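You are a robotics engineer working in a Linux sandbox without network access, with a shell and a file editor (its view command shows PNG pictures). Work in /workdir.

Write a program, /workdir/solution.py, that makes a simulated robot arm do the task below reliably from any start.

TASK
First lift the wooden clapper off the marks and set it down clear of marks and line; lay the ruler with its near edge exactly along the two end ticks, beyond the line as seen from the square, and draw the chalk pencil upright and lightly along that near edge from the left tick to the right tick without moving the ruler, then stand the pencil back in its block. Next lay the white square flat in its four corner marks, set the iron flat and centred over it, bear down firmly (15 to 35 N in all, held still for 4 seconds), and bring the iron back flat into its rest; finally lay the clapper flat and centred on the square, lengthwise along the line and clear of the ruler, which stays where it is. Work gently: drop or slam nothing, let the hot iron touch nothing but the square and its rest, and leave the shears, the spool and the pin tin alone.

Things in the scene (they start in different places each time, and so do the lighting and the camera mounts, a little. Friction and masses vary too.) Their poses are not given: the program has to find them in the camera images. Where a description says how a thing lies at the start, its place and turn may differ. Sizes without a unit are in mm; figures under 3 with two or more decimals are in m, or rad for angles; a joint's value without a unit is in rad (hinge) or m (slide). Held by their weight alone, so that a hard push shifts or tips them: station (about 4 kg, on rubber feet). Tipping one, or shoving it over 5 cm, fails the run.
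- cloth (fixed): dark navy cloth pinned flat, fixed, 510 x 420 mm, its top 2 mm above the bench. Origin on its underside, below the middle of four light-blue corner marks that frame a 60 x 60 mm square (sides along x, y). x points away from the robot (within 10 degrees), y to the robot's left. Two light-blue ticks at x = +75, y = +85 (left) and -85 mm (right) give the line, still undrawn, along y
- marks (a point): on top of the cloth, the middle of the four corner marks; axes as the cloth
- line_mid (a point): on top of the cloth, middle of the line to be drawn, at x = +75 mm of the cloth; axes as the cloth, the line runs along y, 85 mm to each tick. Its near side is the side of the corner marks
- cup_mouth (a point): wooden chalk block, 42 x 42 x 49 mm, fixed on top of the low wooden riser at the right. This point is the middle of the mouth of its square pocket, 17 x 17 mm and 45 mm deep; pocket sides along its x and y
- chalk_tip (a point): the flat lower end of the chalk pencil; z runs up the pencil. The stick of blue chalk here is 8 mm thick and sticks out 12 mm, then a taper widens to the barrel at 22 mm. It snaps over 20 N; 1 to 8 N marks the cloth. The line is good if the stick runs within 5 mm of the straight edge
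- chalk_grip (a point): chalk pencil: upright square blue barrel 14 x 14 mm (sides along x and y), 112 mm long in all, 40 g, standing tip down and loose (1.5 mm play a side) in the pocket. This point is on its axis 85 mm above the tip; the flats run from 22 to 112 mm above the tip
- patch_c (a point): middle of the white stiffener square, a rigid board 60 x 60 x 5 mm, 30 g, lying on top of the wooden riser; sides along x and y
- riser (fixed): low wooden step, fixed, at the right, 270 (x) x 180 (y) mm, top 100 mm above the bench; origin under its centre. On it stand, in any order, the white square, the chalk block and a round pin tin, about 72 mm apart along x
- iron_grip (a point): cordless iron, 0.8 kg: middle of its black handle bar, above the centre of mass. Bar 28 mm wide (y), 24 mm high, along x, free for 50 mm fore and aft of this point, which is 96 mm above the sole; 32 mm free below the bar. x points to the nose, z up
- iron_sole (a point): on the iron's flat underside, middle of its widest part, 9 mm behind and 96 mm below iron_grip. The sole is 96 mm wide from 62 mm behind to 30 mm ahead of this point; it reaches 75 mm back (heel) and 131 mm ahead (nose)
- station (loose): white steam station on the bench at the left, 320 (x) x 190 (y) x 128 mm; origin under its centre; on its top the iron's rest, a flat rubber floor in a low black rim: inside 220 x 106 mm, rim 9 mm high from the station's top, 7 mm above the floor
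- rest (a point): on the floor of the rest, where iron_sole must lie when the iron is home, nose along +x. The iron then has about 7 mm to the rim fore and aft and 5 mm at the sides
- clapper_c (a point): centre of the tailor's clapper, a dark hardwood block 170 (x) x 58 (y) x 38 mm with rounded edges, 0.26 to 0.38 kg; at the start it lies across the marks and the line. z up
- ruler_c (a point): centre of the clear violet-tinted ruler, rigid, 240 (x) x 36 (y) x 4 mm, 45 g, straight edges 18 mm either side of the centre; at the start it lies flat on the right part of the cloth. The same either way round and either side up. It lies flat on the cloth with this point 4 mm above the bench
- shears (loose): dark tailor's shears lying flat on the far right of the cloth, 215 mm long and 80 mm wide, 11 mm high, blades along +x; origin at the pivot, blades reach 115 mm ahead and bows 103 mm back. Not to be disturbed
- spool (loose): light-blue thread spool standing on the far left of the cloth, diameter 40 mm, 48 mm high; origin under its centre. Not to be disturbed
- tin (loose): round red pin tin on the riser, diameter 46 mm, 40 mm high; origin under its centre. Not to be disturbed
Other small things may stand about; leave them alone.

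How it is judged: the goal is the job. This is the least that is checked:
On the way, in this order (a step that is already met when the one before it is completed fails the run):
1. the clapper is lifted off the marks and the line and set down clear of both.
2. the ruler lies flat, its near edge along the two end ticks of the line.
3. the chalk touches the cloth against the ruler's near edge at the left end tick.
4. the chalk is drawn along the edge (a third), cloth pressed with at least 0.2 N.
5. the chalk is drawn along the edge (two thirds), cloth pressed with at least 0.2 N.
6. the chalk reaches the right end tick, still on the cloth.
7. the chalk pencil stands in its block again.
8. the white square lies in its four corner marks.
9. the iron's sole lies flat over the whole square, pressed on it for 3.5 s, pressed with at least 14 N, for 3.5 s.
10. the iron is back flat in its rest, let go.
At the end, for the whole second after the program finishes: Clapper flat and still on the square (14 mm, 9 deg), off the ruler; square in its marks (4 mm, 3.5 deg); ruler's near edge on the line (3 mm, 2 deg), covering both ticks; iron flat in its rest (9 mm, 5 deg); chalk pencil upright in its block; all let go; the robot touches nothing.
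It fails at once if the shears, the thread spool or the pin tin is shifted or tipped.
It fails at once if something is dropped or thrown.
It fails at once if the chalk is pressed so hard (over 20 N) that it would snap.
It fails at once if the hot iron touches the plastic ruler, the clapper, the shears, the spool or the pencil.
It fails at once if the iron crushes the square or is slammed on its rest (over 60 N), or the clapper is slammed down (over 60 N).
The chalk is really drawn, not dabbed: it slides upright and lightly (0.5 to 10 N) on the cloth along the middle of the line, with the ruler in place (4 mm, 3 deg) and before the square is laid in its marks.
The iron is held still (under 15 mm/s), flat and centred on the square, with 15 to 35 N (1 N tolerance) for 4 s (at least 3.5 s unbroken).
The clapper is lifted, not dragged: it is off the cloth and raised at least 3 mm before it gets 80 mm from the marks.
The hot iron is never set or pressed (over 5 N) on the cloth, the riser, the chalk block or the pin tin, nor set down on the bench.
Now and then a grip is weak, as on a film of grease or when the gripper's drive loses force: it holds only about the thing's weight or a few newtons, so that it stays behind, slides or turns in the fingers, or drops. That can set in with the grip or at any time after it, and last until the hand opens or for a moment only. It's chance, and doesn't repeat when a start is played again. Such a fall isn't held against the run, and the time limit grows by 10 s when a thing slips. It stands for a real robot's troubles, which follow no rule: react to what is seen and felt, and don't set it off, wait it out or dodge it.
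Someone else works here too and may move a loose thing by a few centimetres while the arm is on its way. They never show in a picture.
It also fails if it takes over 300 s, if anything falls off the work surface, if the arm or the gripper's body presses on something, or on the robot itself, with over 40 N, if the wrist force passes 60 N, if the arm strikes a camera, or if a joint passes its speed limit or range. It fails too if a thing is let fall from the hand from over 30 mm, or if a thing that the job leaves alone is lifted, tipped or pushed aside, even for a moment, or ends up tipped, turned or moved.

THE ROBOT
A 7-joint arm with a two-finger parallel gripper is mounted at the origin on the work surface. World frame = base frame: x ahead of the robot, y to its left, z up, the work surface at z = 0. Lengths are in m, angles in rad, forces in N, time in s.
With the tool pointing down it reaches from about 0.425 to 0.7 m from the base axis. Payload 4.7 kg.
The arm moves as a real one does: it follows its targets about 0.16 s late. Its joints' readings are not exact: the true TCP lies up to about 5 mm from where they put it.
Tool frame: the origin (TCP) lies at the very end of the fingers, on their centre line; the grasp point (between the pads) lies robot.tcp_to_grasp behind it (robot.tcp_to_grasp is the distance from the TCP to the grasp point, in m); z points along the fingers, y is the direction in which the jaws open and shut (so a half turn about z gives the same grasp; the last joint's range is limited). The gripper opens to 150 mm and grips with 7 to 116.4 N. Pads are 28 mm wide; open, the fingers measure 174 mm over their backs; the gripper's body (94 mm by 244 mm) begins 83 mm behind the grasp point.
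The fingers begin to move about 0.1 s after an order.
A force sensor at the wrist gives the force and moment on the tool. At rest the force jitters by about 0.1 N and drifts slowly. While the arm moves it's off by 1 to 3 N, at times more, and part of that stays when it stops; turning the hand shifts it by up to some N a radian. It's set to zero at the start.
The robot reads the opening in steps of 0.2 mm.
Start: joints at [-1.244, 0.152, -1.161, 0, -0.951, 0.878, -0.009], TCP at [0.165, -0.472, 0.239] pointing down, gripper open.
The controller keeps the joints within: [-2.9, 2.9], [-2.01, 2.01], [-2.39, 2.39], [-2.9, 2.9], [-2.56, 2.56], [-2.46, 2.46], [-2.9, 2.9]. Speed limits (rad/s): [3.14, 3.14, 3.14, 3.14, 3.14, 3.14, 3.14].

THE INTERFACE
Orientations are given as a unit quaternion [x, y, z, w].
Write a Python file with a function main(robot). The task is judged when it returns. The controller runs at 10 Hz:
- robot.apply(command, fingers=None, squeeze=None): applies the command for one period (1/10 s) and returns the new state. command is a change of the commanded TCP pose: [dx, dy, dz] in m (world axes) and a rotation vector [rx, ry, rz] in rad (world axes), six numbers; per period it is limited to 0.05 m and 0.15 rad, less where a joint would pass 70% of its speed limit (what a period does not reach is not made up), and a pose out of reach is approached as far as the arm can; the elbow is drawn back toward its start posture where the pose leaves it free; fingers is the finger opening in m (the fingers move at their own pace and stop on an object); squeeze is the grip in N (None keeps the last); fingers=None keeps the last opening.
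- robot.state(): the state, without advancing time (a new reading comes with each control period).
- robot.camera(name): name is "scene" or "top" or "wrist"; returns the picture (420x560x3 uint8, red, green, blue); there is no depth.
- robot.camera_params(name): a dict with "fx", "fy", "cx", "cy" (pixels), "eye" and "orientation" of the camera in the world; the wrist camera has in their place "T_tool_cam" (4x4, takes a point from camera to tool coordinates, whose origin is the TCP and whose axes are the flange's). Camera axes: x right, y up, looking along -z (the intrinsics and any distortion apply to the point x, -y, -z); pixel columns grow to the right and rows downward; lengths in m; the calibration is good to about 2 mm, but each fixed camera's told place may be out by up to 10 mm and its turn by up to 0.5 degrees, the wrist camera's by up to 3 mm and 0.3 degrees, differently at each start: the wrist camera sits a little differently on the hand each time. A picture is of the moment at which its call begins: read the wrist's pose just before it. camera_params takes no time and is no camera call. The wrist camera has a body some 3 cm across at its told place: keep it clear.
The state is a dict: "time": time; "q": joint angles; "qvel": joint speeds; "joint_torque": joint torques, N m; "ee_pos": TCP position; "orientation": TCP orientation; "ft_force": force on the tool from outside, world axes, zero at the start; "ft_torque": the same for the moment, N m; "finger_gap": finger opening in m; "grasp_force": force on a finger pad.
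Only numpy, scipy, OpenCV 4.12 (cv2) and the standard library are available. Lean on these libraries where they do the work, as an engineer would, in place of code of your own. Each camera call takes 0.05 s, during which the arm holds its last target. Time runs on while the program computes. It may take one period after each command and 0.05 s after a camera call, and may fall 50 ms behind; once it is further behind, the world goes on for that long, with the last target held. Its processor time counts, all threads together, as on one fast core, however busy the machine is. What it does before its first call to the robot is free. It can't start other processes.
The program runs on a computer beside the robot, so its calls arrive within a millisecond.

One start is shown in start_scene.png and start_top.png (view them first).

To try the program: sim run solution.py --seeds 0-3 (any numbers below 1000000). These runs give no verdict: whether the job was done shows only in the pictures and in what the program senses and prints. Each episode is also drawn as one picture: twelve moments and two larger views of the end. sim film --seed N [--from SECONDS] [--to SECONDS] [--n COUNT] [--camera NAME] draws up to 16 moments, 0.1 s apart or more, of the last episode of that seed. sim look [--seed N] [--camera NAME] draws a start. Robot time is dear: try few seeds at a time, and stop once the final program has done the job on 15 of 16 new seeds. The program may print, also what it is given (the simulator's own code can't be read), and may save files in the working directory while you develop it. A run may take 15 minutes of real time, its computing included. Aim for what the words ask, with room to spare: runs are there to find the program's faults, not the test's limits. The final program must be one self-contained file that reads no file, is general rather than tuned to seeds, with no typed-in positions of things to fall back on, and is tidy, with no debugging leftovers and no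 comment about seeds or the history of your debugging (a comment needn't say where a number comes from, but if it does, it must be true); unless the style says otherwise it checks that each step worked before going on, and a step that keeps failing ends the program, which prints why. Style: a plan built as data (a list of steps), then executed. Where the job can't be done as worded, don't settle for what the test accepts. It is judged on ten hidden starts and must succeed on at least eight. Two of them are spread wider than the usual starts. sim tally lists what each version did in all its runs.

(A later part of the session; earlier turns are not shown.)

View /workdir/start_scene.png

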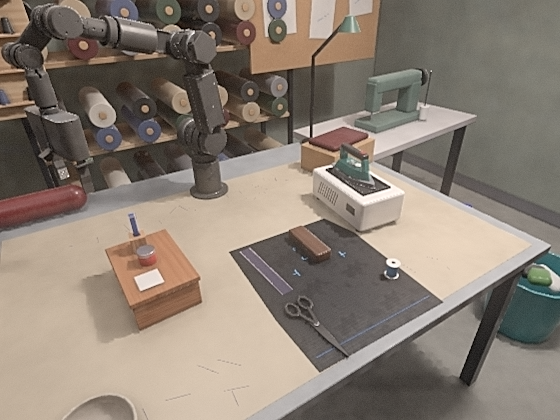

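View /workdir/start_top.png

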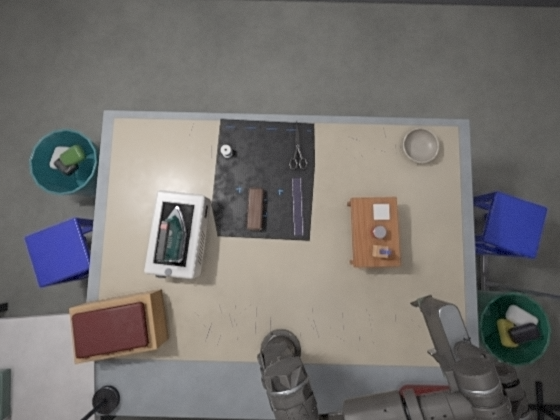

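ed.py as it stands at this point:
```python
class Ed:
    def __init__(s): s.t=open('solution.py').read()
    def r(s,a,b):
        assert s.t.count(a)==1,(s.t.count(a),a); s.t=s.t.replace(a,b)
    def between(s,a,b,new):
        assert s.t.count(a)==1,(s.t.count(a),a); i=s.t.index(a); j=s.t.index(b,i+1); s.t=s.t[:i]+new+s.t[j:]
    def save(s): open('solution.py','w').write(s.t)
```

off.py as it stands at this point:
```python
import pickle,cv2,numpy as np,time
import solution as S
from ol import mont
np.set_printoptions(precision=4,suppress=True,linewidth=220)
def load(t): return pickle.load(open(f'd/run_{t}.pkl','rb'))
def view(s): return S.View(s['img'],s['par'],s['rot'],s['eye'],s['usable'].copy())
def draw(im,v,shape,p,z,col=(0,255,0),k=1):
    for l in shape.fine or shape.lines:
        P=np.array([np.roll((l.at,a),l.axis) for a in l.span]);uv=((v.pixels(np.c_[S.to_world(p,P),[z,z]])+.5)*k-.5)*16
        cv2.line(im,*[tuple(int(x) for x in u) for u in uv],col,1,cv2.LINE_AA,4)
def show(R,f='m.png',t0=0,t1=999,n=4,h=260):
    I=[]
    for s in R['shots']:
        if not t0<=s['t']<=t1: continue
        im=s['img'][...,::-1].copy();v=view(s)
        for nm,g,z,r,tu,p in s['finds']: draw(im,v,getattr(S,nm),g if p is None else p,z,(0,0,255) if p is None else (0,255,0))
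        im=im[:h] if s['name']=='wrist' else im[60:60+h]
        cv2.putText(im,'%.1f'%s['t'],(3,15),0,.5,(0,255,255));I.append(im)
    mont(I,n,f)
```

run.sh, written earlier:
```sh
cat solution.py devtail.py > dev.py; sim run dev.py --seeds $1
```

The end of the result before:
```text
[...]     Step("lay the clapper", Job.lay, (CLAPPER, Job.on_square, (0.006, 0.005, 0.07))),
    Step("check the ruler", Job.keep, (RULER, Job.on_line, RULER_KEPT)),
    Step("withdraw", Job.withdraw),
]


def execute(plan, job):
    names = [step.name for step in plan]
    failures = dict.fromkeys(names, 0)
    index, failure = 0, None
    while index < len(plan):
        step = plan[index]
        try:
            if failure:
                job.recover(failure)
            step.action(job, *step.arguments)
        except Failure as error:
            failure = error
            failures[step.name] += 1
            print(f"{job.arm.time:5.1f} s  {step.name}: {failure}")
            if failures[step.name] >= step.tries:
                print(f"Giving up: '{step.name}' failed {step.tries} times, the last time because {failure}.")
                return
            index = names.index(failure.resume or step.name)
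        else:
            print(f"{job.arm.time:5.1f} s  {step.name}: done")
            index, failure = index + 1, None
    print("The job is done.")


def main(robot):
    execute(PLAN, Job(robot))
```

```bash
cd /workdir; python3 - <<'E'
from ed import Ed
e=Ed()
e.r("SLIDE_ALLOWANCE = 0.012     # extra room under a held thing, which may have slid down\n","")
e.r("-self.hang - SLIDE_ALLOWANCE","-self.hang - arm.held.slide")
e.r("    shifts: tuple = (0.0,)  # where along it the grip may be\n","    shifts: tuple = (0.0,)  # where along it the grip may be\n    slide: float = 0.012    # extra room under it when carried, in case it has slid down\n")
e.r("0.0635, 40, 0.4)\n","0.0635, 40, 0.4, slide=0.030)\n")
e.r("along, across, height = -creep * run_in, 0.0, CLOTH_TOP + 0.024","along, across, height = -creep * run_in, 0.0, CLOTH_TOP + 0.045")
e.r("touched = arm.descend([(position[2] - 0.024 + landing, 0.010)], 2.0)","touched = arm.descend([(CLOTH_TOP + landing + self.hang, 0.012)], 2.0)")
e.r("        if thing is RULER:\n            # Away","        if thing is RULER and abs(goal[2] - self.arm.yaw) > 0.5:\n            # Away")
e.r("        if thing is RULER and room < 0.004:","        if thing is RULER and room < 0.004 and to_local(self.poses[\"marks\"], grip[:2])[1] < -TICK_Y:")
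e.r('''    def withdraw(self):''','''    def cover_square(self, within):
        """Lay the clapper on the square.  After a bad landing it is taken off, to see whether the square has moved."""
        if self.arm.held is not CLAPPER and np.linalg.norm((self.poses["clapper"] - self.poses["marks"])[:2]) < 0.12:
            self.lay(CLAPPER, Job.parking, CLAPPER_PARKED)
            raise Failure("the clapper may have pushed the square", resume="check the square")
        self.lay(CLAPPER, Job.on_square, within)

    def withdraw(self):''')
e.r('''# How far a thing may lie from its place: along it, across it, and turned.
RULER_LAID, RULER_KEPT = (0.015, 0.0012, 0.010), (0.025, 0.0018, 0.016)
SQUARE_LAID, SQUARE_KEPT = (0.0018, 0.0018, 0.03), (0.0025, 0.0025, 0.045)

''','')
e.r('''CHALK_FORCE, CHALK_SPEED = 3.5, 0.020
''','''CHALK_FORCE, CHALK_SPEED = 3.5, 0.020

# How far a thing may lie from its place: along it, across it, and turned
CLAPPER_PARKED, CLAPPER_LAID = (0.04, 0.03, 0.35), (0.008, 0.007, 0.08)
RULER_LAID, RULER_KEPT = (0.015, 0.0012, 0.010), (0.025, 0.0018, 0.016)
SQUARE_LAID, SQUARE_KEPT = (0.0018, 0.0018, 0.03), (0.0025, 0.0025, 0.045)
IRON_RESTED = (0.007, 0.005, 0.07)
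''')
e.r("Job.parking, (0.04, 0.03, 0.35)))","Job.parking, CLAPPER_PARKED))")
e.r("((0.007, 0.005, 0.07),)","(IRON_RESTED,)")
e.r("Job.lay, (CLAPPER, Job.on_square, (0.006, 0.005, 0.07))","Job.cover_square, (CLAPPER_LAID,)")
e.r('"keep the ruler off the iron"','"check the ruler before pressing"')
e.r("not close to the base and off the iron's way","not close to the robot's base")
e.r('''returns the change of height."""''','''returns the change of height."""')
''' [:-3] if False else '''returns the change of height."""''')
e.save()
E
python3 - <<'E'
from off import *
import glob,types
for f in glob.glob('d/run_*.pkl'):
    R=pickle.load(open(f,'rb'))
    for s in R['shots']:
        d={x[0]:x[5] for x in s['finds']}
        if d.get('TIN_SHAPE') is not None and d.get('BLOCK_SHAPE') is not None:
            r=d['RISER_SHAPE'];print([ (S.to_local(r,d[k][:2])*1e3).round().tolist() for k in ('SQUARE_SHAPE','BLOCK_SHAPE','TIN_SHAPE')],np.degrees(S.wrap(np.array([d['SQUARE_SHAPE'][2],d['BLOCK_SHAPE'][2]])-r[2],np.pi/2)).round())
rng=np.random.default_rng(0);j=S.Job.__new__(S.Job);j.arm=types.SimpleNamespace(held=None,yaw=-1.57)
for jit in (0.008,0.02):
  rooms=[]
  while len(rooms)<400:
    r=np.array([rng.uniform(.4,.6),rng.uniform(-.52,-.3),rng.uniform(-.15,.15)]);xs=rng.permutation([-.072,0,.072])
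    sq=S.compose(r,xs[0]+rng.uniform(-jit,jit),rng.uniform(-.035,.035),rng.uniform(-.8,.8));b=S.compose(r,xs[1]+rng.uniform(-.005,.005),rng.uniform(-.015,.015),rng.uniform(-.1,.1));t=S.compose(r,xs[2]+rng.uniform(-.005,.005),rng.uniform(-.015,.015))
    pts=np.vstack([S.box_points(b,(.042,.042),0),S.disc_points(t,.023,0)])
    if (np.abs(S.to_local(sq,pts[:,:2])).max(1)<.032).any(): continue
    j.poses=dict(riser=r,rim=np.array([.5,.4,0]),iron=np.array([.5,.4,0]),block=b,tin=t,square=sq);j.floors=dict(iron=.13,square=.1)
    rooms.append(j.choose_grip(S.SQUARE)[2])
  rooms=np.array(rooms);print(jit,[(th,np.mean(rooms<th)) for th in (.001,.003,.005)])
E
```

```text
[[86.0, -5.0], [-0.0, -10.0], [-73.0, -6.0]] [-20.  -3.]
[[73.0, 15.0], [-66.0, 7.0], [-1.0, -0.0]] [21. -1.]
[[81.0, 4.0], [-70.0, 6.0], [3.0, 12.0]] [40.  2.]
[[-0.0, -6.0], [72.0, 1.0], [-71.0, -5.0]] [ 3. -0.]
[[1.0, -10.0], [-73.0, 2.0], [71.0, -8.0]] [ 4. -4.]
[[-90.0, 6.0], [70.0, -10.0], [-0.0, -10.0]] [ 8. -4.]
[[89.0, 9.0], [-69.0, -8.0], [-2.0, 11.0]] [6. 2.]
[[-85.0, 27.0], [1.0, -9.0], [68.0, -9.0]] [ 9. -5.]
[[74.0, 4.0], [-73.0, 4.0], [0.0, 8.0]] [ 7. -1.]
[[84.0, 16.0], [-73.0, 8.0], [2.0, -11.0]] [4. 4.]
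[[84.0, -4.0], [-69.0, 7.0], [1.0, 4.0]] [-21.  -1.]
[[81.0, 26.0], [-69.0, 5.0], [0.0, -12.0]] [-9.  1.]
[[-74.0, 10.0], [74.0, -1.0], [2.0, -5.0]] [-20.   8.]
[[-82.0, 29.0], [71.0, -9.0], [3.0, -10.0]] [30.  4.]
[[-79.0, -3.0], [-2.0, -7.0], [73.0, 9.0]] [33.  3.]
0.008 [(0.001, np.float64(0.0275)), (0.003, np.float64(0.035)), (0.005, np.float64(0.0425))]
0.02 [(0.001, np.float64(0.0225)), (0.003, np.float64(0.035)), (0.005, np.float64(0.0425))]
```

```bash
cd /workdir && cat solution.py
```

```bash
cd /workdir && cat run.sh devtail.py; sim tally
```

```text
"""Rule a chalk line, iron a stiffener square and weight it with the clapper.

The job is the list PLAN at the end of the file.  Every step looks before it acts and checks its
result; a step that fails is tried again, and one that keeps failing ends the program.

Units are m, rad, N and s.  A planar pose is (x, y, yaw).  The hand's yaw is the heading of its
camera side; in the hand's plan view u runs that way and v runs across, along the jaws.
"""
from dataclasses import dataclass, field
from typing import Callable, NamedTuple

import cv2
import numpy as np
from scipy.optimize import least_squares
from scipy.spatial.transform import Rotation

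PI = np.pi
DT = 0.1

# Heights above the bench
CLOTH_TOP = 0.002
RISER_TOP = 0.100
POCKET_FLOOR = 0.104
BLOCK_TOP = 0.149
REST_FLOOR = 0.130
RIM_TOP = 0.137
CRUISE_FLOOR = 0.060        # above the spool, the clapper and all that lies flat

# Cloth frame (origin in the middle of the marks)
LINE_X, TICK_Y = 0.075, 0.085
CLOTH_MIDDLE = (0.125, -0.012)
PARKING_X = -0.182          # on the bench, just short of the cloth's near edge

IRON_SOLE_X = -0.009        # from the grip point
IRON_HOME_X = -0.019        # grip point, from the middle of the rim
PRESS_FORCE, PRESS_TIME = 25.0, 4.6

PENCIL_LENGTH = 0.112
PENCIL_TOP = POCKET_FLOOR + PENCIL_LENGTH
PENCIL_HOVER = 0.020        # of its tip over the block
BARREL_LEVER = 0.038        # from the grasp point to the middle of the barrel's free part
CHALK_RADIUS = 0.004
CHALK_GAP = 0.0018          # between the stick and the ruler
CHALK_FORCE, CHALK_SPEED = 3.5, 0.020

# How far a thing may lie from its place: along it, across it, and turned
CLAPPER_PARKED, CLAPPER_LAID = (0.04, 0.03, 0.35), (0.008, 0.007, 0.08)
RULER_LAID, RULER_KEPT = (0.015, 0.0012, 0.010), (0.025, 0.0018, 0.016)
SQUARE_LAID, SQUARE_KEPT = (0.0018, 0.0018, 0.03), (0.0025, 0.0025, 0.045)
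IRON_RESTED = (0.007, 0.005, 0.07)


class Failure(Exception):
    """A step did not work.  `resume` names an earlier step to go back to."""

    def __init__(self, reason, resume=None):
        super().__init__(reason)
        self.resume = resume


# ---------------------------------------------------------------- planar geometry

def turn2(angle):
    c, s = np.cos(angle), np.sin(angle)
    return np.array([[c, -s], [s, c]])


def to_world(pose, points):
    return np.asarray(points) @ turn2(pose[2]).T + pose[:2]


def to_local(pose, points):
    return (np.asarray(points) - pose[:2]) @ turn2(pose[2])


def compose(pose, x=0.0, y=0.0, yaw=0.0):
    return np.r_[to_world(pose, (x, y)), pose[2] + yaw]


def wrap(angle, period):
    return (angle + period / 2) % period - period / 2


def turned_near(pose, yaw, period):
    """The same pose of a symmetric thing, with the yaw that is nearest to `yaw`."""
    return np.r_[pose[:2], yaw + wrap(pose[2] - yaw, period)]


def inside(pose, size, point):
    return bool(np.all(np.abs(to_local(pose, point)) < np.array(size) / 2))


def box_points(pose, size, top):
    """Points (x, y, top) that cover a rectangle: closely along its sides, loosely within."""
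    def ticks(length, pitch):
        return np.linspace(-length / 2, length / 2, int(length / pitch) + 2)
    length, width = size
    points = [(x, y) for x in ticks(length, 0.006) for y in (-width / 2, width / 2)]
    points += [(x, y) for x in (-length / 2, length / 2) for y in ticks(width, 0.006)]
    points += [(x, y) for x in ticks(length, 0.03) for y in ticks(width, 0.03)]
    return np.c_[to_world(pose, points), np.full(len(points), top)]


def disc_points(pose, radius, top):
    angles = np.linspace(0, 2 * PI, 24, endpoint=False)
    return np.c_[pose[0] + radius * np.cos(angles), pose[1] + radius * np.sin(angles), np.full(24, top)]


# ---------------------------------------------------------------- vision

def colour(red, green, blue):
    """A feature that is a weighted sum of the log colour channels, so ratios that light hardly changes."""
    return (red, green, blue)


DARK = colour(0, 0, -1)
WHITE = colour(0, 0, 1)
PALE = colour(1, 0, 0)
RED = colour(1, -1, 0)
ORANGE = colour(1, 0, -1)
BLUE = colour(-1, 0, 1)
YELLOW = colour(-1, 1, 0)
VIOLET = colour(1, -2, 1)


class Line(NamedTuple):
    """A straight feature in a thing's own frame, where coordinate `axis` equals `at`."""
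    axis: int
    at: float
    span: tuple             # its extent along the other axis
    feature: tuple
    contrast: float
    sign: int               # +1, -1: an edge, the feature falls toward that side; 0: a bright stripe


def rectangle(length, width, feature, contrast, x=0.0, cover=0.85):
    along, across = cover * length / 2, cover * width / 2
    return [line for s in (1, -1) for line in (
        Line(0, x + s * length / 2, (-across, across), feature, contrast, s),
        Line(1, s * width / 2, (x - along, x + along), feature, contrast, s))]


@dataclass(frozen=True, eq=False)
class Shape:
    lines: list             # what the search matches
    cell: float             # the search's grid
    period: float           # the turn after which it looks the same
    fine: list = None       # what the final fit follows, if not `lines`
    slack: float = 0.002    # how far a seen line may lie from the fitted one
    tint: tuple = None      # (feature, least, most) near its middle


MARK_LINES = [Line(axis, a * 0.033, tuple(sorted((b * 0.021, b * 0.030))), WHITE, 0.25, 0)
              for axis in (0, 1) for a in (1, -1) for b in (1, -1)]
TICK_LINES = [line for s in (1, -1) for line in (
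    Line(1, s * TICK_Y, (0.061, 0.072), WHITE, 0.25, 0),
    Line(1, s * TICK_Y, (0.078, 0.089), WHITE, 0.25, 0),
    Line(0, LINE_X, tuple(sorted((s * 0.088, s * 0.098))), WHITE, 0.25, 0))]
MARKS_SHAPE = Shape([line._replace(feature=BLUE, contrast=0.15) for line in MARK_LINES + TICK_LINES],
                    0.001, 2 * PI, MARK_LINES + TICK_LINES)
CLOTH_SHAPE = Shape(rectangle(0.510, 0.420, DARK, 0.4), 0.005, PI, slack=0.008)
RISER_SHAPE = Shape(rectangle(0.270, 0.180, RED, 0.1), 0.005, PI, slack=0.008)
RIM_SHAPE = Shape(rectangle(0.232, 0.118, DARK, 0.7), 0.002, PI, slack=0.003)
BLOCK_SHAPE = Shape(rectangle(0.042, 0.042, YELLOW, 0.08), 0.0015, PI / 2)
TIN_SHAPE = Shape(rectangle(0.045, 0.045, BLUE, 0.3, cover=0.3), 0.0015, PI / 2, slack=0.003)
SQUARE_SHAPE = Shape(rectangle(0.060, 0.060, WHITE, 0.3), 0.002, PI / 2, tint=(ORANGE, -0.2, 0.2))
CLAPPER_SHAPE = Shape(rectangle(0.170, 0.058, RED, 0.09), 0.002, PI, slack=0.004)
RULER_SHAPE = Shape(rectangle(0.240, 0.033, VIOLET, 0.08), 0.002, PI,
                    [Line(0, s * 0.120, (-0.012, 0.012), VIOLET, 0.08, s) for s in (1, -1)]
                    + [Line(1, s * 0.0169, (-0.115, 0.115), PALE, 0.2, 0) for s in (1, -1)])
# The iron is known by the red button on its handle and the handle's sides against the teal body.
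IRON_SHAPE = Shape(rectangle(0.016, 0.020, RED, 0.4, x=0.042, cover=0.7)
                   + [Line(1, s * 0.0135, (-0.045, 0.025), RED, 0.25, s) for s in (1, -1)], 0.0015, 2 * PI)
# A pencil on its side, seen from its grip point with x toward the blunt end.
FALLEN_SHAPE = Shape(rectangle(0.090, 0.014, BLUE, 0.25, x=-0.008)
                     + [Line(1, s * 0.0045, (-0.073, -0.063), BLUE, 0.1, s) for s in (1, -1)], 0.0015, 2 * PI, slack=0.003)


class Trace(NamedTuple):
    """The points found along one line, with their offsets from it."""
    line: Line
    along: np.ndarray
    offset: np.ndarray
    visible: int            # how many points were looked for


class View:
    """A picture with its camera's pose.  `usable` is zero where the robot hides the scene."""

    def __init__(self, image, params, rotation, eye, usable=None):
        self.log = cv2.GaussianBlur(np.log(image.astype(np.float32) + 12), (0, 0), 0.6)
        self.K = np.array([[params["fx"], 0, -params["cx"]], [0, -params["fy"], -params["cy"]], [0, 0, -1]])
        self.rotation, self.eye = rotation, eye
        self.usable = np.ones(image.shape[:2], np.uint8) if usable is None else usable
        self.features = {}

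    def feature(self, weights):
        if weights not in self.features:
            self.features[weights] = self.log @ np.float32(weights)
        return self.features[weights]

    def pixels(self, points):
        h = (np.asarray(points) - self.eye) @ self.rotation @ self.K.T
        return h[..., :2] / h[..., 2:]

    def hide(self, points):
        cv2.fillConvexPoly(self.usable, cv2.convexHull(self.pixels(points).astype(np.int32)), 0)

    def warp(self, image, origin, row_step, column_step, size):
        """Resample on the plane grid origin + row * row_step + column * column_step."""
        H = self.K @ self.rotation.T @ np.c_[column_step, row_step, origin - self.eye]
        return cv2.warpPerspective(image, H, (int(size[1]), int(size[0])),
                                   flags=cv2.INTER_LINEAR | cv2.WARP_INVERSE_MAP)

    def match(self, shape, pose, z, radius):
        """Best score and place of the shape at the yaw of `pose`, within `radius` of it."""
        cell, n = shape.cell, int(radius / shape.cell)
        half = np.array([max(abs(line.at) if line.axis == axis else max(map(abs, line.span))
                             for line in shape.lines) for axis in (0, 1)])
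        half = np.ceil(half / cell).astype(int) + n + 4
        axes = np.c_[turn2(pose[2]).T, np.zeros(2)] * cell
        grid = (np.r_[pose[:2], z] - half @ axes, axes[0], axes[1], 2 * half + 1)
        usable = cv2.erode(self.warp(self.usable, *grid), np.ones((5, 5), np.uint8))
        score, responses = 0.0, {}
        for line in shape.lines:
            key = (line.axis, line.feature, line.contrast, line.sign)
            if key not in responses:
                f = self.warp(self.feature(line.feature), *grid)
                step = 2 if line.sign else 4
                before, after = np.roll(f, step, line.axis), np.roll(f, -step, line.axis)
                rise = line.sign * (before - after) if line.sign else f - np.maximum(before, after)
                responses[key] = (np.tanh(rise / line.contrast) - 0.3) * usable
            count = max(int(round((line.span[1] - line.span[0]) / cell)), 1)
            mean = cv2.blur(responses[key], (count, 1) if line.axis == 0 else (1, count))
            middle = (line.at, np.mean(line.span)) if line.axis == 0 else (np.mean(line.span), line.at)
            i, j = half + np.round(np.array(middle) / cell).astype(int)
            score = score + mean[i - n:i + n + 1, j - n:j + n + 1]
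        best = np.unravel_index(np.argmax(score), score.shape)
        return score[best], compose(pose, *((np.array(best) - n) * cell))

    def trace(self, line, pose, z, reach):
        """Follow a line, looking up to `reach` to either side of where `pose` puts it."""
        pixel = np.linalg.norm(np.r_[pose[:2], z] - self.eye) / self.K[0, 0]
        step, core = pixel / 3, max(0.0025, 2 * pixel)
        n, m = int((reach + core) / step) + 2, int(core / step)
        along = np.linspace(*line.span, int(np.clip((line.span[1] - line.span[0]) / (1.5 * pixel), 5, 60)))
        axes = np.c_[turn2(pose[2]).T, np.zeros(2)]
        normal, tangent = axes[line.axis], axes[1 - line.axis]
        grid = (np.r_[pose[:2], z] + (line.at - n * step) * normal + along[0] * tangent,
                (along[1] - along[0]) * tangent, step * normal, (len(along), 2 * n + 1))
        visible = self.warp(self.usable, *grid).all(axis=1)
        f = cv2.GaussianBlur(self.warp(self.feature(line.feature), *grid), (7, 1), 0)
        signal = -line.sign * np.gradient(f, axis=1) if line.sign else f
        peak = m + np.argmax(signal[:, m:-m], axis=1)
        window = peak[:, None] + np.arange(-m, m + 1)
        values = np.take_along_axis(signal, window, 1)
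        base = 0.0 if line.sign else np.maximum(values[:, 0], values[:, -1])
        strength = values.sum(axis=1) if line.sign else values[:, m] - base
        weight = np.maximum(values - (0.6 * base + 0.4 * values[:, m])[:, None], 0) + 1e-9
        offset = ((weight * window).sum(axis=1) / weight.sum(axis=1) - n) * step
        good = visible & (strength > 0.5 * line.contrast)
        return Trace(line, along[good], offset[good], int(visible.sum()))

    def fit(self, shape, pose, z):
        """Refine a pose on the shape's lines; None unless enough of them are really there."""
        for reach in (max(3 * shape.cell, 2 * shape.slack), 1.5 * shape.slack):
            traces = [self.trace(line, pose, z, reach) for line in shape.fine or shape.lines]
            # Unknowns: shift x and y, turn, and how far all edges lie outside the drawn ones.
            rows = [np.c_[np.tile(np.eye(2)[t.line.axis], (len(t.along), 1)),
                          t.along * (1 if t.line.axis else -1), np.full(len(t.along), t.line.sign)] for t in traces]
            A = np.vstack(rows + [np.diag([0.01, 0.01, 0.001, 1.0])])
            b = np.concatenate([t.offset for t in traces] + [np.zeros(4)])
            x = least_squares(lambda x: A @ x - b, np.zeros(4), lambda x: A.copy(), loss="cauchy",
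                              f_scale=shape.slack / 3, gtol=1e-12, max_nfev=20).x
            pose = compose(pose, *x[:3])
        found = [(t, np.sum(np.abs(row @ x - t.offset) < shape.slack) / t.visible)
                 for t, row in zip(traces, rows) if t.visible >= 4]
        clear = [t.line.axis for t, share in found if share > 0.5]
        if len(clear) < 3 or len(set(clear)) < 2 or np.mean([share for _, share in found]) < 0.65:
            return None
        if shape.tint:
            feature, least, most = shape.tint
            middle = self.warp(self.feature(feature), np.r_[pose[:2] - 0.01, z], (0.002, 0, 0), (0, 0.002, 0), (11, 11))
            if not least < np.median(middle) < most:
                return None
        return pose

    def blob(self, feature, least, guess, z, radius):
        """Pose (with the guess's yaw) of the largest patch above `least` near the guess, or None."""
        cell, n = 0.001, int(radius / 0.001)
        grid = (np.r_[guess[:2] - n * cell, z], (cell, 0, 0), (0, cell, 0), (2 * n + 1, 2 * n + 1))
        mask = (self.warp(self.feature(feature), *grid) > least) * self.warp(self.usable, *grid)
        count, _, stats, middles = cv2.connectedComponentsWithStats(mask)
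        if count < 2 or stats[1:, cv2.CC_STAT_AREA].max() < 60:
            return None
        return np.r_[guess[:2] + (middles[1 + np.argmax(stats[1:, cv2.CC_STAT_AREA])][::-1] - n) * cell, guess[2]]

    def find(self, shape, guess, z, radius, turn):
        """The shape's pose at height z, within `radius` and `turn` of the guess, or None."""
        extent = max(max(abs(line.at), *map(abs, line.span)) for line in shape.lines)
        turn = min(turn, shape.period / 2)
        yaws = np.linspace(-turn, turn, 2 * int(np.ceil(turn * extent / (2 * shape.cell))) + 1)
        _, pose = max((self.match(shape, compose(guess, yaw=yaw), z, radius) for yaw in yaws), key=lambda r: r[0])
        return self.fit(shape, pose, z)


# ---------------------------------------------------------------- arm
< truncated lines 308-910 >
...  if not touched or level > CLOTH_TOP + 0.003:
            self.hang += level - CLOTH_TOP
            raise Failure("the chalk did not meet the cloth where it should")

        speed, felt = creep, []
        while (place := to_local(line, tip()[:2]))[0] < length:
            speed = min(speed + 0.0006, CHALK_SPEED, 0.004 + 2.0 * max(length - along, 0.0))
            along, radius = along + speed * DT, radius + outward * DT
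            across = np.clip(across - 0.35 * place[1], -0.007, 0.007)
            arm.position, arm.tilt = aim(along, across - 0.5 * place[1], height)
            height += arm.bear(CHALK_FORCE)
            felt.append(arm.load)
            if tip()[2] < level - 0.002 or along > length + 0.015:
                self.hang += tip()[2] - CLOTH_TOP
                raise Failure("the pencil slid in the fingers")
        arm.position[:2] = aim(along, across - 0.002, height)[0][:2]
        self.hang += tip()[2] - CLOTH_TOP
        arm.lift(arm.position[2] + 0.015)
        arm.move(tilt=(0.0, 0.0))
        if np.mean((np.array(felt) > 1.0) & (np.array(felt) < 8.0)) < 0.93:
            raise Failure("the chalk did not bear evenly on the cloth")

    # ------------------------------------------------------------ where things belong

    def parking(self):
        """A free place for the clapper before the cloth, not close to the robot's base."""
        marks, points = self.poses["marks"], self.obstacles(without=CLAPPER)
        boxes = hand_boxes(CLAPPER.opening) + [(-0.085, 0.085, 0.0, 0.029, -CLAPPER.hang)]

        def merit(y):
            place = compose(marks, PARKING_X, y, -PI / 2)
            room = side_clearance(boxes, place, CLAPPER.hang, points)
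            return 10 * min(room, 0.045) + 3 * min(np.hypot(*place[:2]), 0.30) - 0.3 * abs(y)

        return compose(marks, PARKING_X, max(np.arange(-0.24, 0.25, 0.02), key=merit), -PI / 2), 0.0

    def on_line(self):
        return compose(self.poses["marks"], LINE_X + RULER.width / 2, 0.0, -PI / 2), CLOTH_TOP

    def in_marks(self):
        return compose(self.poses["marks"], yaw=-PI / 2), CLOTH_TOP

    def on_square(self):
        return compose(self.poses["marks"], yaw=-PI / 2), CLOTH_TOP + SQUARE.height

    # ------------------------------------------------------------ steps

    def lies_at(self, thing, goal, within):
        """Look whether the thing is at the goal pose, within (along, across, turn)."""
        pose = self.locate(thing, self.arm.yaw)
        miss = np.r_[to_local(goal, pose[:2]), wrap(pose[2] - goal[2], thing.shape.period)]
        return bool(np.all(np.abs(miss) <= within))

    def lay(self, thing, place, within):
        if self.arm.held is not thing:
            self.pick(thing)
        goal, floor = place(self)
        goal = turned_near(goal, np.clip(self.arm.yaw - 0.6, -PI / 2, PI / 2), thing.shape.period)
        if thing is RULER and abs(goal[2] - self.arm.yaw) > 0.5:
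            # Away from the riser first, or the ruler's ends would sweep into it.
            self.travel(np.r_[(goal[:2] + self.poses["marks"][:2]) / 2, self.arm.yaw], 0.030)
        self.lower(goal, floor)
        self.let_go(goal, floor)
        if not self.lies_at(thing, goal, within):
            raise Failure(f"the {thing.name} is not where it was to be laid")

    def keep(self, thing, place, within):
        """Lay a thing again if it is no longer at its place."""
        if self.arm.held is thing or not self.lies_at(thing, place(self)[0], within):
            self.lay(thing, place, within)

    def confirm(self, thing, place, within, redo):
        """Go back to the step `redo` if a thing is no longer at its place."""
        if not self.lies_at(thing, place(self)[0], within):
            raise Failure(f"the {thing.name} has been moved", resume=redo)

    def pencil_in_block(self):
        """Measure the block from straight above; returns whether the pencil stands in it."""
        for yaw, z in ((-PI / 2, 0.24), (0.0, 0.24), (-PI / 2, 0.30)):
            last = turned_near(self.poses["block"], yaw, PI / 2)
            view = self.look_from_above(last, z, last[2], 0.009)
            block = view.find(BLOCK_SHAPE, last, BLOCK_TOP, 0.02, 0.2)
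            if block is None:
                continue
            self.poses["block"] = turned_near(block, -PI / 2, PI / 2)
            if view.blob(BLUE, 0.3, block, PENCIL_TOP, 0.02) is not None:
                self.poses.pop(FALLEN_PENCIL.name, None)
                return True
            if FALLEN_PENCIL.name in self.poses:
                break
        return False

    def hold_pencil(self, turn, behind):
        """Hold the pencil upright over its pocket; returns the TCP's height with the tip at the mouth.

        The pencil is turned by `turn` in the fingers, about a point `behind` the TCP.
        """
        arm, block = self.arm, self.poses["block"]
        mouth = BLOCK_TOP + max(self.hang, PENCIL.hang) + arm.robot.tcp_to_grasp - behind * np.cos(turn)
        pose = compose(block, -behind * np.sin(turn))
        if not arm.tilt.any():
            self.travel(pose, mouth + PENCIL_HOVER)
        arm.move(pose, mouth + PENCIL_HOVER, turn * turn2(block[2])[:, 1])
        arm.settle()
        return mouth

    def see_pencil(self):
        """Where the scene camera sees the barrel's free part over the block (along the hand's u axis, and down)."""
        arm, block = self.arm, self.poses["block"]
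        z = BLOCK_TOP + PENCIL.hang + PENCIL_HOVER
        view = arm.fixed_view("scene")
        ahead, down = np.r_[turn2(block[2])[:, 0], 0.0] * 0.001, np.array([0.0, 0.0, -0.001])
        grid = (np.r_[block[:2], z] - 70 * ahead - 10 * down, down, ahead, (80, 141))
        blue, pale = view.warp(view.feature(BLUE), *grid), view.warp(view.feature(PALE), *grid)
        stripe = np.minimum(np.roll(pale, 11, axis=1), np.roll(pale, -11, axis=1)) - pale
        barrel = cv2.blur(np.tanh(np.maximum(stripe, 0) / 0.4) + 2 * (blue - np.median(blue)), (7, 17))
        if barrel.max() < 0.6:
            return None
        _, labels = cv2.connectedComponents(np.uint8(barrel > 0.6 * barrel.max()))
        weight = (labels == labels.flat[barrel.argmax()]) * (barrel - 0.6 * barrel.max())
        return np.array([np.average(index, weights=weight) for index in np.indices(barrel.shape)[::-1]]) * 0.001

    def insert_pencil(self, mouth):
        """Lower the pencil into its pocket, feeling about if the tip meets the block, and let go."""
        arm = self.arm
        over, bottom = arm.pose, mouth - (BLOCK_TOP - POCKET_FLOOR)
        for aside in ((0, 0), (0.005, 0), (-0.005, 0), (0, 0.005), (0, -0.005)):
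            arm.move(compose(over, *aside))
            arm.steady()
            stopped = arm.descend([(mouth + 0.008, 0.010), (mouth - 0.006, 0.007)], 2.5)
            if not stopped:
                arm.descend([(bottom + 0.007, 0.013), (bottom - 0.012, 0.006)], 4.0)
            if arm.tcp[2] < bottom + 0.02:
                arm.release()
                arm.lift(PENCIL_TOP + 0.035)
                arm.move(tilt=(0.0, 0.0))
                return
            arm.lift(max(mouth, arm.tcp[2]) + 0.012)
        raise Failure("the pencil did not go into its pocket")

    def return_pencil(self):
        """Stand the held pencil in its block; returns how far it had turned in the fingers."""
        turn = 0.0
        for _ in range(5):
            mouth = self.hold_pencil(turn, self.arm.robot.tcp_to_grasp)
            seen = self.see_pencil()
            if seen is None or self.upright is None or abs(seen[0] - self.upright[0]) < 0.0015:
                break
            ahead, down = seen - self.upright
            turn = np.clip(turn + np.arctan2(ahead, BARREL_LEVER + down), -0.8, 0.8)
        self.insert_pencil(mouth)
        return turn

    def have_pencil_in_block(self):
        """See that the pencil stands in its block.  One that has fallen is put in with the hand held level."""
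        arm = self.arm
        if arm.held is not FALLEN_PENCIL:
            if self.pencil_in_block():
                return
            if FALLEN_PENCIL.name not in self.poses:
                raise Failure("cannot see the pencil in its block")
            self.pick(FALLEN_PENCIL)
        self.insert_pencil(self.hold_pencil(-PI / 2, FALLEN_PENCIL.height / 2 - FALLEN_PENCIL.hang))
        if not self.pencil_in_block():
            raise Failure("the pencil is not in its block")

    def draw_line(self, ruler_within):
        arm = self.arm
        if arm.held is PENCIL:
            self.return_pencil()
        self.have_pencil_in_block()
        arm.gap = PENCIL.opening
        self.take(PENCIL, self.poses["block"], POCKET_FLOOR)
        arm.move(z=BLOCK_TOP + self.hang + PENCIL_HOVER, speed=0.06)
        arm.settle()
        self.upright = self.see_pencil()
        if not self.lies_at(RULER, self.on_line()[0], ruler_within):
            self.return_pencil()
            raise Failure("the ruler has been moved", resume="lay the ruler")
        ruler = turned_near(self.poses["ruler"], -PI / 2, PI)
        middle = to_local(ruler, to_world(self.poses["marks"], (LINE_X, 0.0)))[0]
        self.stroke(compose(ruler, middle - TICK_Y, -(RULER.width / 2 + CHALK_GAP + CHALK_RADIUS)), 2 * TICK_Y)

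    def stand_pencil(self):
        turn = self.return_pencil() if self.arm.held is PENCIL else 0.0
        self.have_pencil_in_block()
        if abs(turn) > 0.08:
            raise Failure("the pencil had turned in the fingers while drawing", resume="draw the line")

    def press(self):
        arm = self.arm
        if arm.held is not IRON:
            if self.floors["iron"] == REST_FLOOR and "iron" not in self.lost:
                self.poses["iron"] = compose(self.measure_rim(), IRON_HOME_X)
            self.pick(IRON)
        square, floor = self.on_square()
        pose = compose(turned_near(self.poses["square"], square[2], PI / 2), -IRON_SOLE_X)
        steady = 0.0
        if self.lower(pose, floor):
            z, deadline = arm.tcp[2], arm.time + PRESS_TIME + 5
            while steady < PRESS_TIME and arm.time < deadline and arm.tcp[2] > z - 0.003:
                arm.bear(PRESS_FORCE)
                steady = steady + DT if abs(arm.load - PRESS_FORCE) < 6 else 0.0
        if steady < PRESS_TIME or arm.grip_is_weak:
            arm.position[2] = arm.tcp[2]
            self.let_go(pose, floor)
        else:
            self.hang = arm.tcp[2] - floor
            arm.lift(arm.tcp[2] + 0.015)
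        if steady < PRESS_TIME:
            raise Failure("the iron slid in the fingers")

    def measure_rim(self):
        """Measure the rest from over it, round the iron if that is in the hand."""
        arm = self.arm
        for ahead, aside in ((0.005, 0.0), (0.035, 0.0), (0.02, -0.04), (0.02, 0.04)):
            rim = turned_near(self.poses["rim"], 0.0, PI)
            view = self.look(compose(rim, IRON_HOME_X + ahead, aside), RIM_TOP + IRON.hang + 0.045)
            if arm.held:
                outline = to_world(arm.pose, [(-0.09, 0.05), (0.03, 0.05), (0.08, 0.035), (0.125, 0.008),
                                              (0.125, -0.008), (0.08, -0.035), (0.03, -0.05), (-0.09, -0.05)])
                view.hide(np.c_[outline, np.full(8, arm.tcp[2] - self.hang)])
            rim = view.find(RIM_SHAPE, rim, RIM_TOP, 0.06, 0.4)
            if rim is not None:
                self.poses["rim"] = rim
                return rim
        raise Failure("cannot see the iron's rest")

    def in_rest(self):
        return compose(self.poses["rim"], IRON_HOME_X), REST_FLOOR

    def rest_iron(self, within):
        if self.arm.held is not IRON:
            self.pick(IRON)
        self.measure_rim()
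        self.lay(IRON, Job.in_rest, within)

    def cover_square(self, within):
        """Lay the clapper on the square.  After a bad landing it is taken off, to see whether the square has moved."""
        if self.arm.held is not CLAPPER and np.linalg.norm((self.poses["clapper"] - self.poses["marks"])[:2]) < 0.12:
            self.lay(CLAPPER, Job.parking, CLAPPER_PARKED)
            raise Failure("the clapper may have pushed the square", resume="check the square")
        self.lay(CLAPPER, Job.on_square, within)

    def withdraw(self):
        self.arm.move(z=self.arm.position[2] + 0.05)
        self.arm.settle()

    def recover(self, failure):
        """Get the hand into free space after a failure."""
        arm = self.arm
        if isinstance(failure, Dropped):
            name = (FALLEN_PENCIL if failure.thing is PENCIL else failure.thing).name
            self.poses[name], self.floors[name] = np.r_[arm.tcp[:2], arm.yaw], self.floor_at(arm.tcp[:2])
            self.lost.add(name)
            arm.fingers(failure.thing.opening)
        arm.lift(arm.tcp[2] + (0.015 if arm.held else 0.035))
        arm.move(tilt=(0.0, 0.0))


# ---------------------------------------------------------------- the plan

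class Step(NamedTuple):
    name: str
    action: Callable
    arguments: tuple = ()
    tries: int = 5


PLAN = [
    Step("survey the bench", Job.survey),
    Step("survey the riser", Job.survey_riser, tries=2),
    Step("survey the cloth", Job.survey_cloth, tries=2),
    Step("lift the clapper aside", Job.lay, (CLAPPER, Job.parking, CLAPPER_PARKED)),
    Step("measure the marks", Job.measure_marks, tries=3),
    Step("lay the ruler", Job.lay, (RULER, Job.on_line, RULER_LAID)),
    Step("draw the line", Job.draw_line, (RULER_KEPT,)),
    Step("stand the pencil", Job.stand_pencil),
    Step("lay the square", Job.lay, (SQUARE, Job.in_marks, SQUARE_LAID)),
    Step("check the ruler before pressing", Job.keep, (RULER, Job.on_line, RULER_KEPT)),
    Step("press the square", Job.press),
    Step("rest the iron", Job.rest_iron, (IRON_RESTED,)),
    Step("check the square", Job.confirm, (SQUARE, Job.in_marks, SQUARE_KEPT, "lay the square")),
    Step("lay the clapper", Job.cover_square, (CLAPPER_LAID,)),
    Step("check the ruler", Job.keep, (RULER, Job.on_line, RULER_KEPT)),
    Step("withdraw", Job.withdraw),
]


def execute(plan, job):
    names = [step.name for step in plan]
    failures = dict.fromkeys(names, 0)
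    index, failure = 0, None
    while index < len(plan):
        step = plan[index]
        try:
            if failure:
                job.recover(failure)
            step.action(job, *step.arguments)
        except Failure as error:
            failure = error
            failures[step.name] += 1
            print(f"{job.arm.time:5.1f} s  {step.name}: {failure}")
            if failures[step.name] >= step.tries:
                print(f"Giving up: '{step.name}' failed {step.tries} times, the last time because {failure}.")
                return
            index = names.index(failure.resume or step.name)
        else:
            print(f"{job.arm.time:5.1f} s  {step.name}: done")
            index, failure = index + 1, None
    print("The job is done.")


def main(robot):
    execute(PLAN, Job(robot))
```

```text
cat solution.py devtail.py > dev.py; sim run dev.py --seeds $1

# ---- development recorder
import pickle as _pk, traceback as _tb
_main=main
_REC=dict(log=[],shots=[],ev=[])
class _Rob:
    def __init__(s,r): s.r=r; s.tcp_to_grasp=r.tcp_to_grasp
    def state(s): return s.r.state()
    def camera_params(s,n): return s.r.camera_params(n)
    def apply(s,*a,**k):
        j=_J[0]
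        if _INJ[0]: a=_INJ[0](j,*a)
        st=s.r.apply(*a,**k)
        _REC['log'].append(dict(st,tgt=j.arm.position.copy(),yaw=j.arm.yaw,tcp=j.arm.tcp.copy(),zero=j.arm.zero,held=j.arm.held.name if j.arm.held else None,gap=j.arm.gap))
        if st['time']>296 and not _REC.get('saved'): _save()
        return st
    def camera(s,n):
        im=s.r.camera(n); _REC['shots'].append(dict(name=n,t=s.r.state()['time'],img=im,par=s.r.camera_params(n),finds=[])); return im
_J=[None]
_vi=View.__init__
def _vinit(s,*a,**k):
    _vi(s,*a,**k); s.rec=_REC['shots'][-1]; s.rec.update(rot=s.rotation,eye=s.eye,usable=s.usable)
View.__init__=_vinit
_vf=View.find
_NAMES={id(v):k for k,v in list(globals().items()) if isinstance(v,Shape)}
def _vfind(s,shape,guess,z,radius,turn):
    p=_vf(s,shape,guess,z,radius,turn); s.rec['finds'].append((_NAMES[id(shape)],np.array(guess),z,radius,turn,p))
    if p is None: print('      miss',_NAMES[id(shape)],'t=%.1f'%s.rec['t'])
    return p
View.find=_vfind
_la=Job.lies_at
def _lies(s,thing,g,within):
    r=_la(s,thing,g,within); p=s.poses[thing.name]
    print('      %s off mm'%thing.name,(to_local(g,p[:2])*1e3).round(2),'deg %.2f'%np.degrees(wrap(p[2]-g[2],thing.shape.period))); return r
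Job.lies_at=_lies
_st=Job.stroke
def _stroke(s,line,length):
    n=len(_REC['log']); h=s.hang
    try: _st(s,line,length)
    finally:
        T=[];F=[]
        for l in _REC['log'][n:]:
            p,r=forward(l['q']+s.arm.joint_offsets); t=p+h*r[:,2]; T.append(np.r_[to_local(line,t[:2]),t[2],np.degrees(np.arccos(-r[2,2]))*1e-3]*1e3);F.append(l['ft_force'][2]-s.arm.zero)
        T=np.array(T);F=np.array(F);_REC['ev'].append((T,F));k=np.where((F>1)&(T[:,2]<5))[0]
        if len(k)>6:
            T=T[k[0]:k[-1]+1];F=F[k[0]:k[-1]+1]
            print('      stroke along %.1f..%.1f across %.2f..%.2f z %.1f..%.1f lean %.1f F %.1f %.1f %.1f'%(T[0,0],T[-1,0],T[:,1].min(),T[:,1].max(),T[:,2].min(),T[:,2].max(),T[:,3].max(),F[2:-2].min(),F.mean(),F.max()))
Job.stroke=_stroke
_hp=Job.see_pencil
def _hold(s):
    r=_hp(s); print('      pencil tilt',s.arm.tilt.round(2),None if r is None else (r*1e3).round(1)); return r
Job.see_pencil=_hold
_td=Job.touch_down
def _tdn(s,f):
    r=_td(s,f)
    if not r: print('      early touch',s.arm.held.name,'%.1f'%((s.arm.tcp[2]-f-s.hang)*1e3))
    return r
Job.touch_down=_tdn
_INJ=[None]
def _save():
    _REC['saved']=1; j=_J[0]; _REC.update(poses=j.poses,jo=j.arm.joint_offsets,co=j.arm.camera_offset)
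    tag='%d'%(j.arm.robot.camera_params('top')['eye'][0]*1e6%1e5)
    _pk.dump(_REC,open('d/run_%s.pkl'%tag,'wb')); print('tag',tag)
def main(robot):
    j=_J[0]=Job(_Rob(robot))
    try: execute(PLAN,j)
    except BaseException as e: print(_tb.format_exc()[-900:])
    _save()
version 1, ex1.py: 1 runs, on seeds 1; peak wrist force 4 N, highest fall 0 mm, largest shift of a thing to be left alone 0 mm
version 2, ex2.py: 1 runs, on seeds 2; peak wrist force 6 N, highest fall 0 mm, largest shift of a thing to be left alone 0 mm
version 3, ex3.py: 1 runs, on seeds 2; peak wrist force 61 N, highest fall 0 mm, largest shift of a thing to be left alone 0 mm
version 4, ex3.py: 1 runs, on seeds 2; peak wrist force 12 N, highest fall 0 mm, largest shift of a thing to be left alone 0 mm
version 5, dev.py: 1 runs, on seeds 2; peak wrist force 21 N, highest fall 0 mm, largest shift of a thing to be left alone 0 mm
version 6, dev.py: 1 runs, on seeds 2; peak wrist force 20 N, highest fall 0 mm, largest shift of a thing to be left alone 0 mm
version 7, dev.py: 4 runs, on seeds 10-13; peak wrist force 21 N, highest fall 0 mm, largest shift of a thing to be left alone 0 mm
version 8, dev.py: 6 runs, on seeds 14-19; peak wrist force 22 N, highest fall 0 mm, largest shift of a thing to be left alone 0 mm
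version 9, devi.py: 1 runs, on seeds 20; peak wrist force 21 N, highest fall 8 mm, largest shift of a thing to be left alone 0 mm
version 10, devi.py: 1 runs, on seeds 21; peak wrist force 21 N, highest fall 2 mm, largest shift of a thing to be left alone 0 mm
version 11, devi.py: 1 runs, on seeds 22; peak wrist force 21 N, highest fall 8 mm, largest shift of a thing to be left alone 0 mm
version 12, devi.py: 1 runs, on seeds 23; peak wrist force 21 N, highest fall 4 mm, largest shift of a thing to be left alone 0 mm
The program as it stands hasn't run.
```

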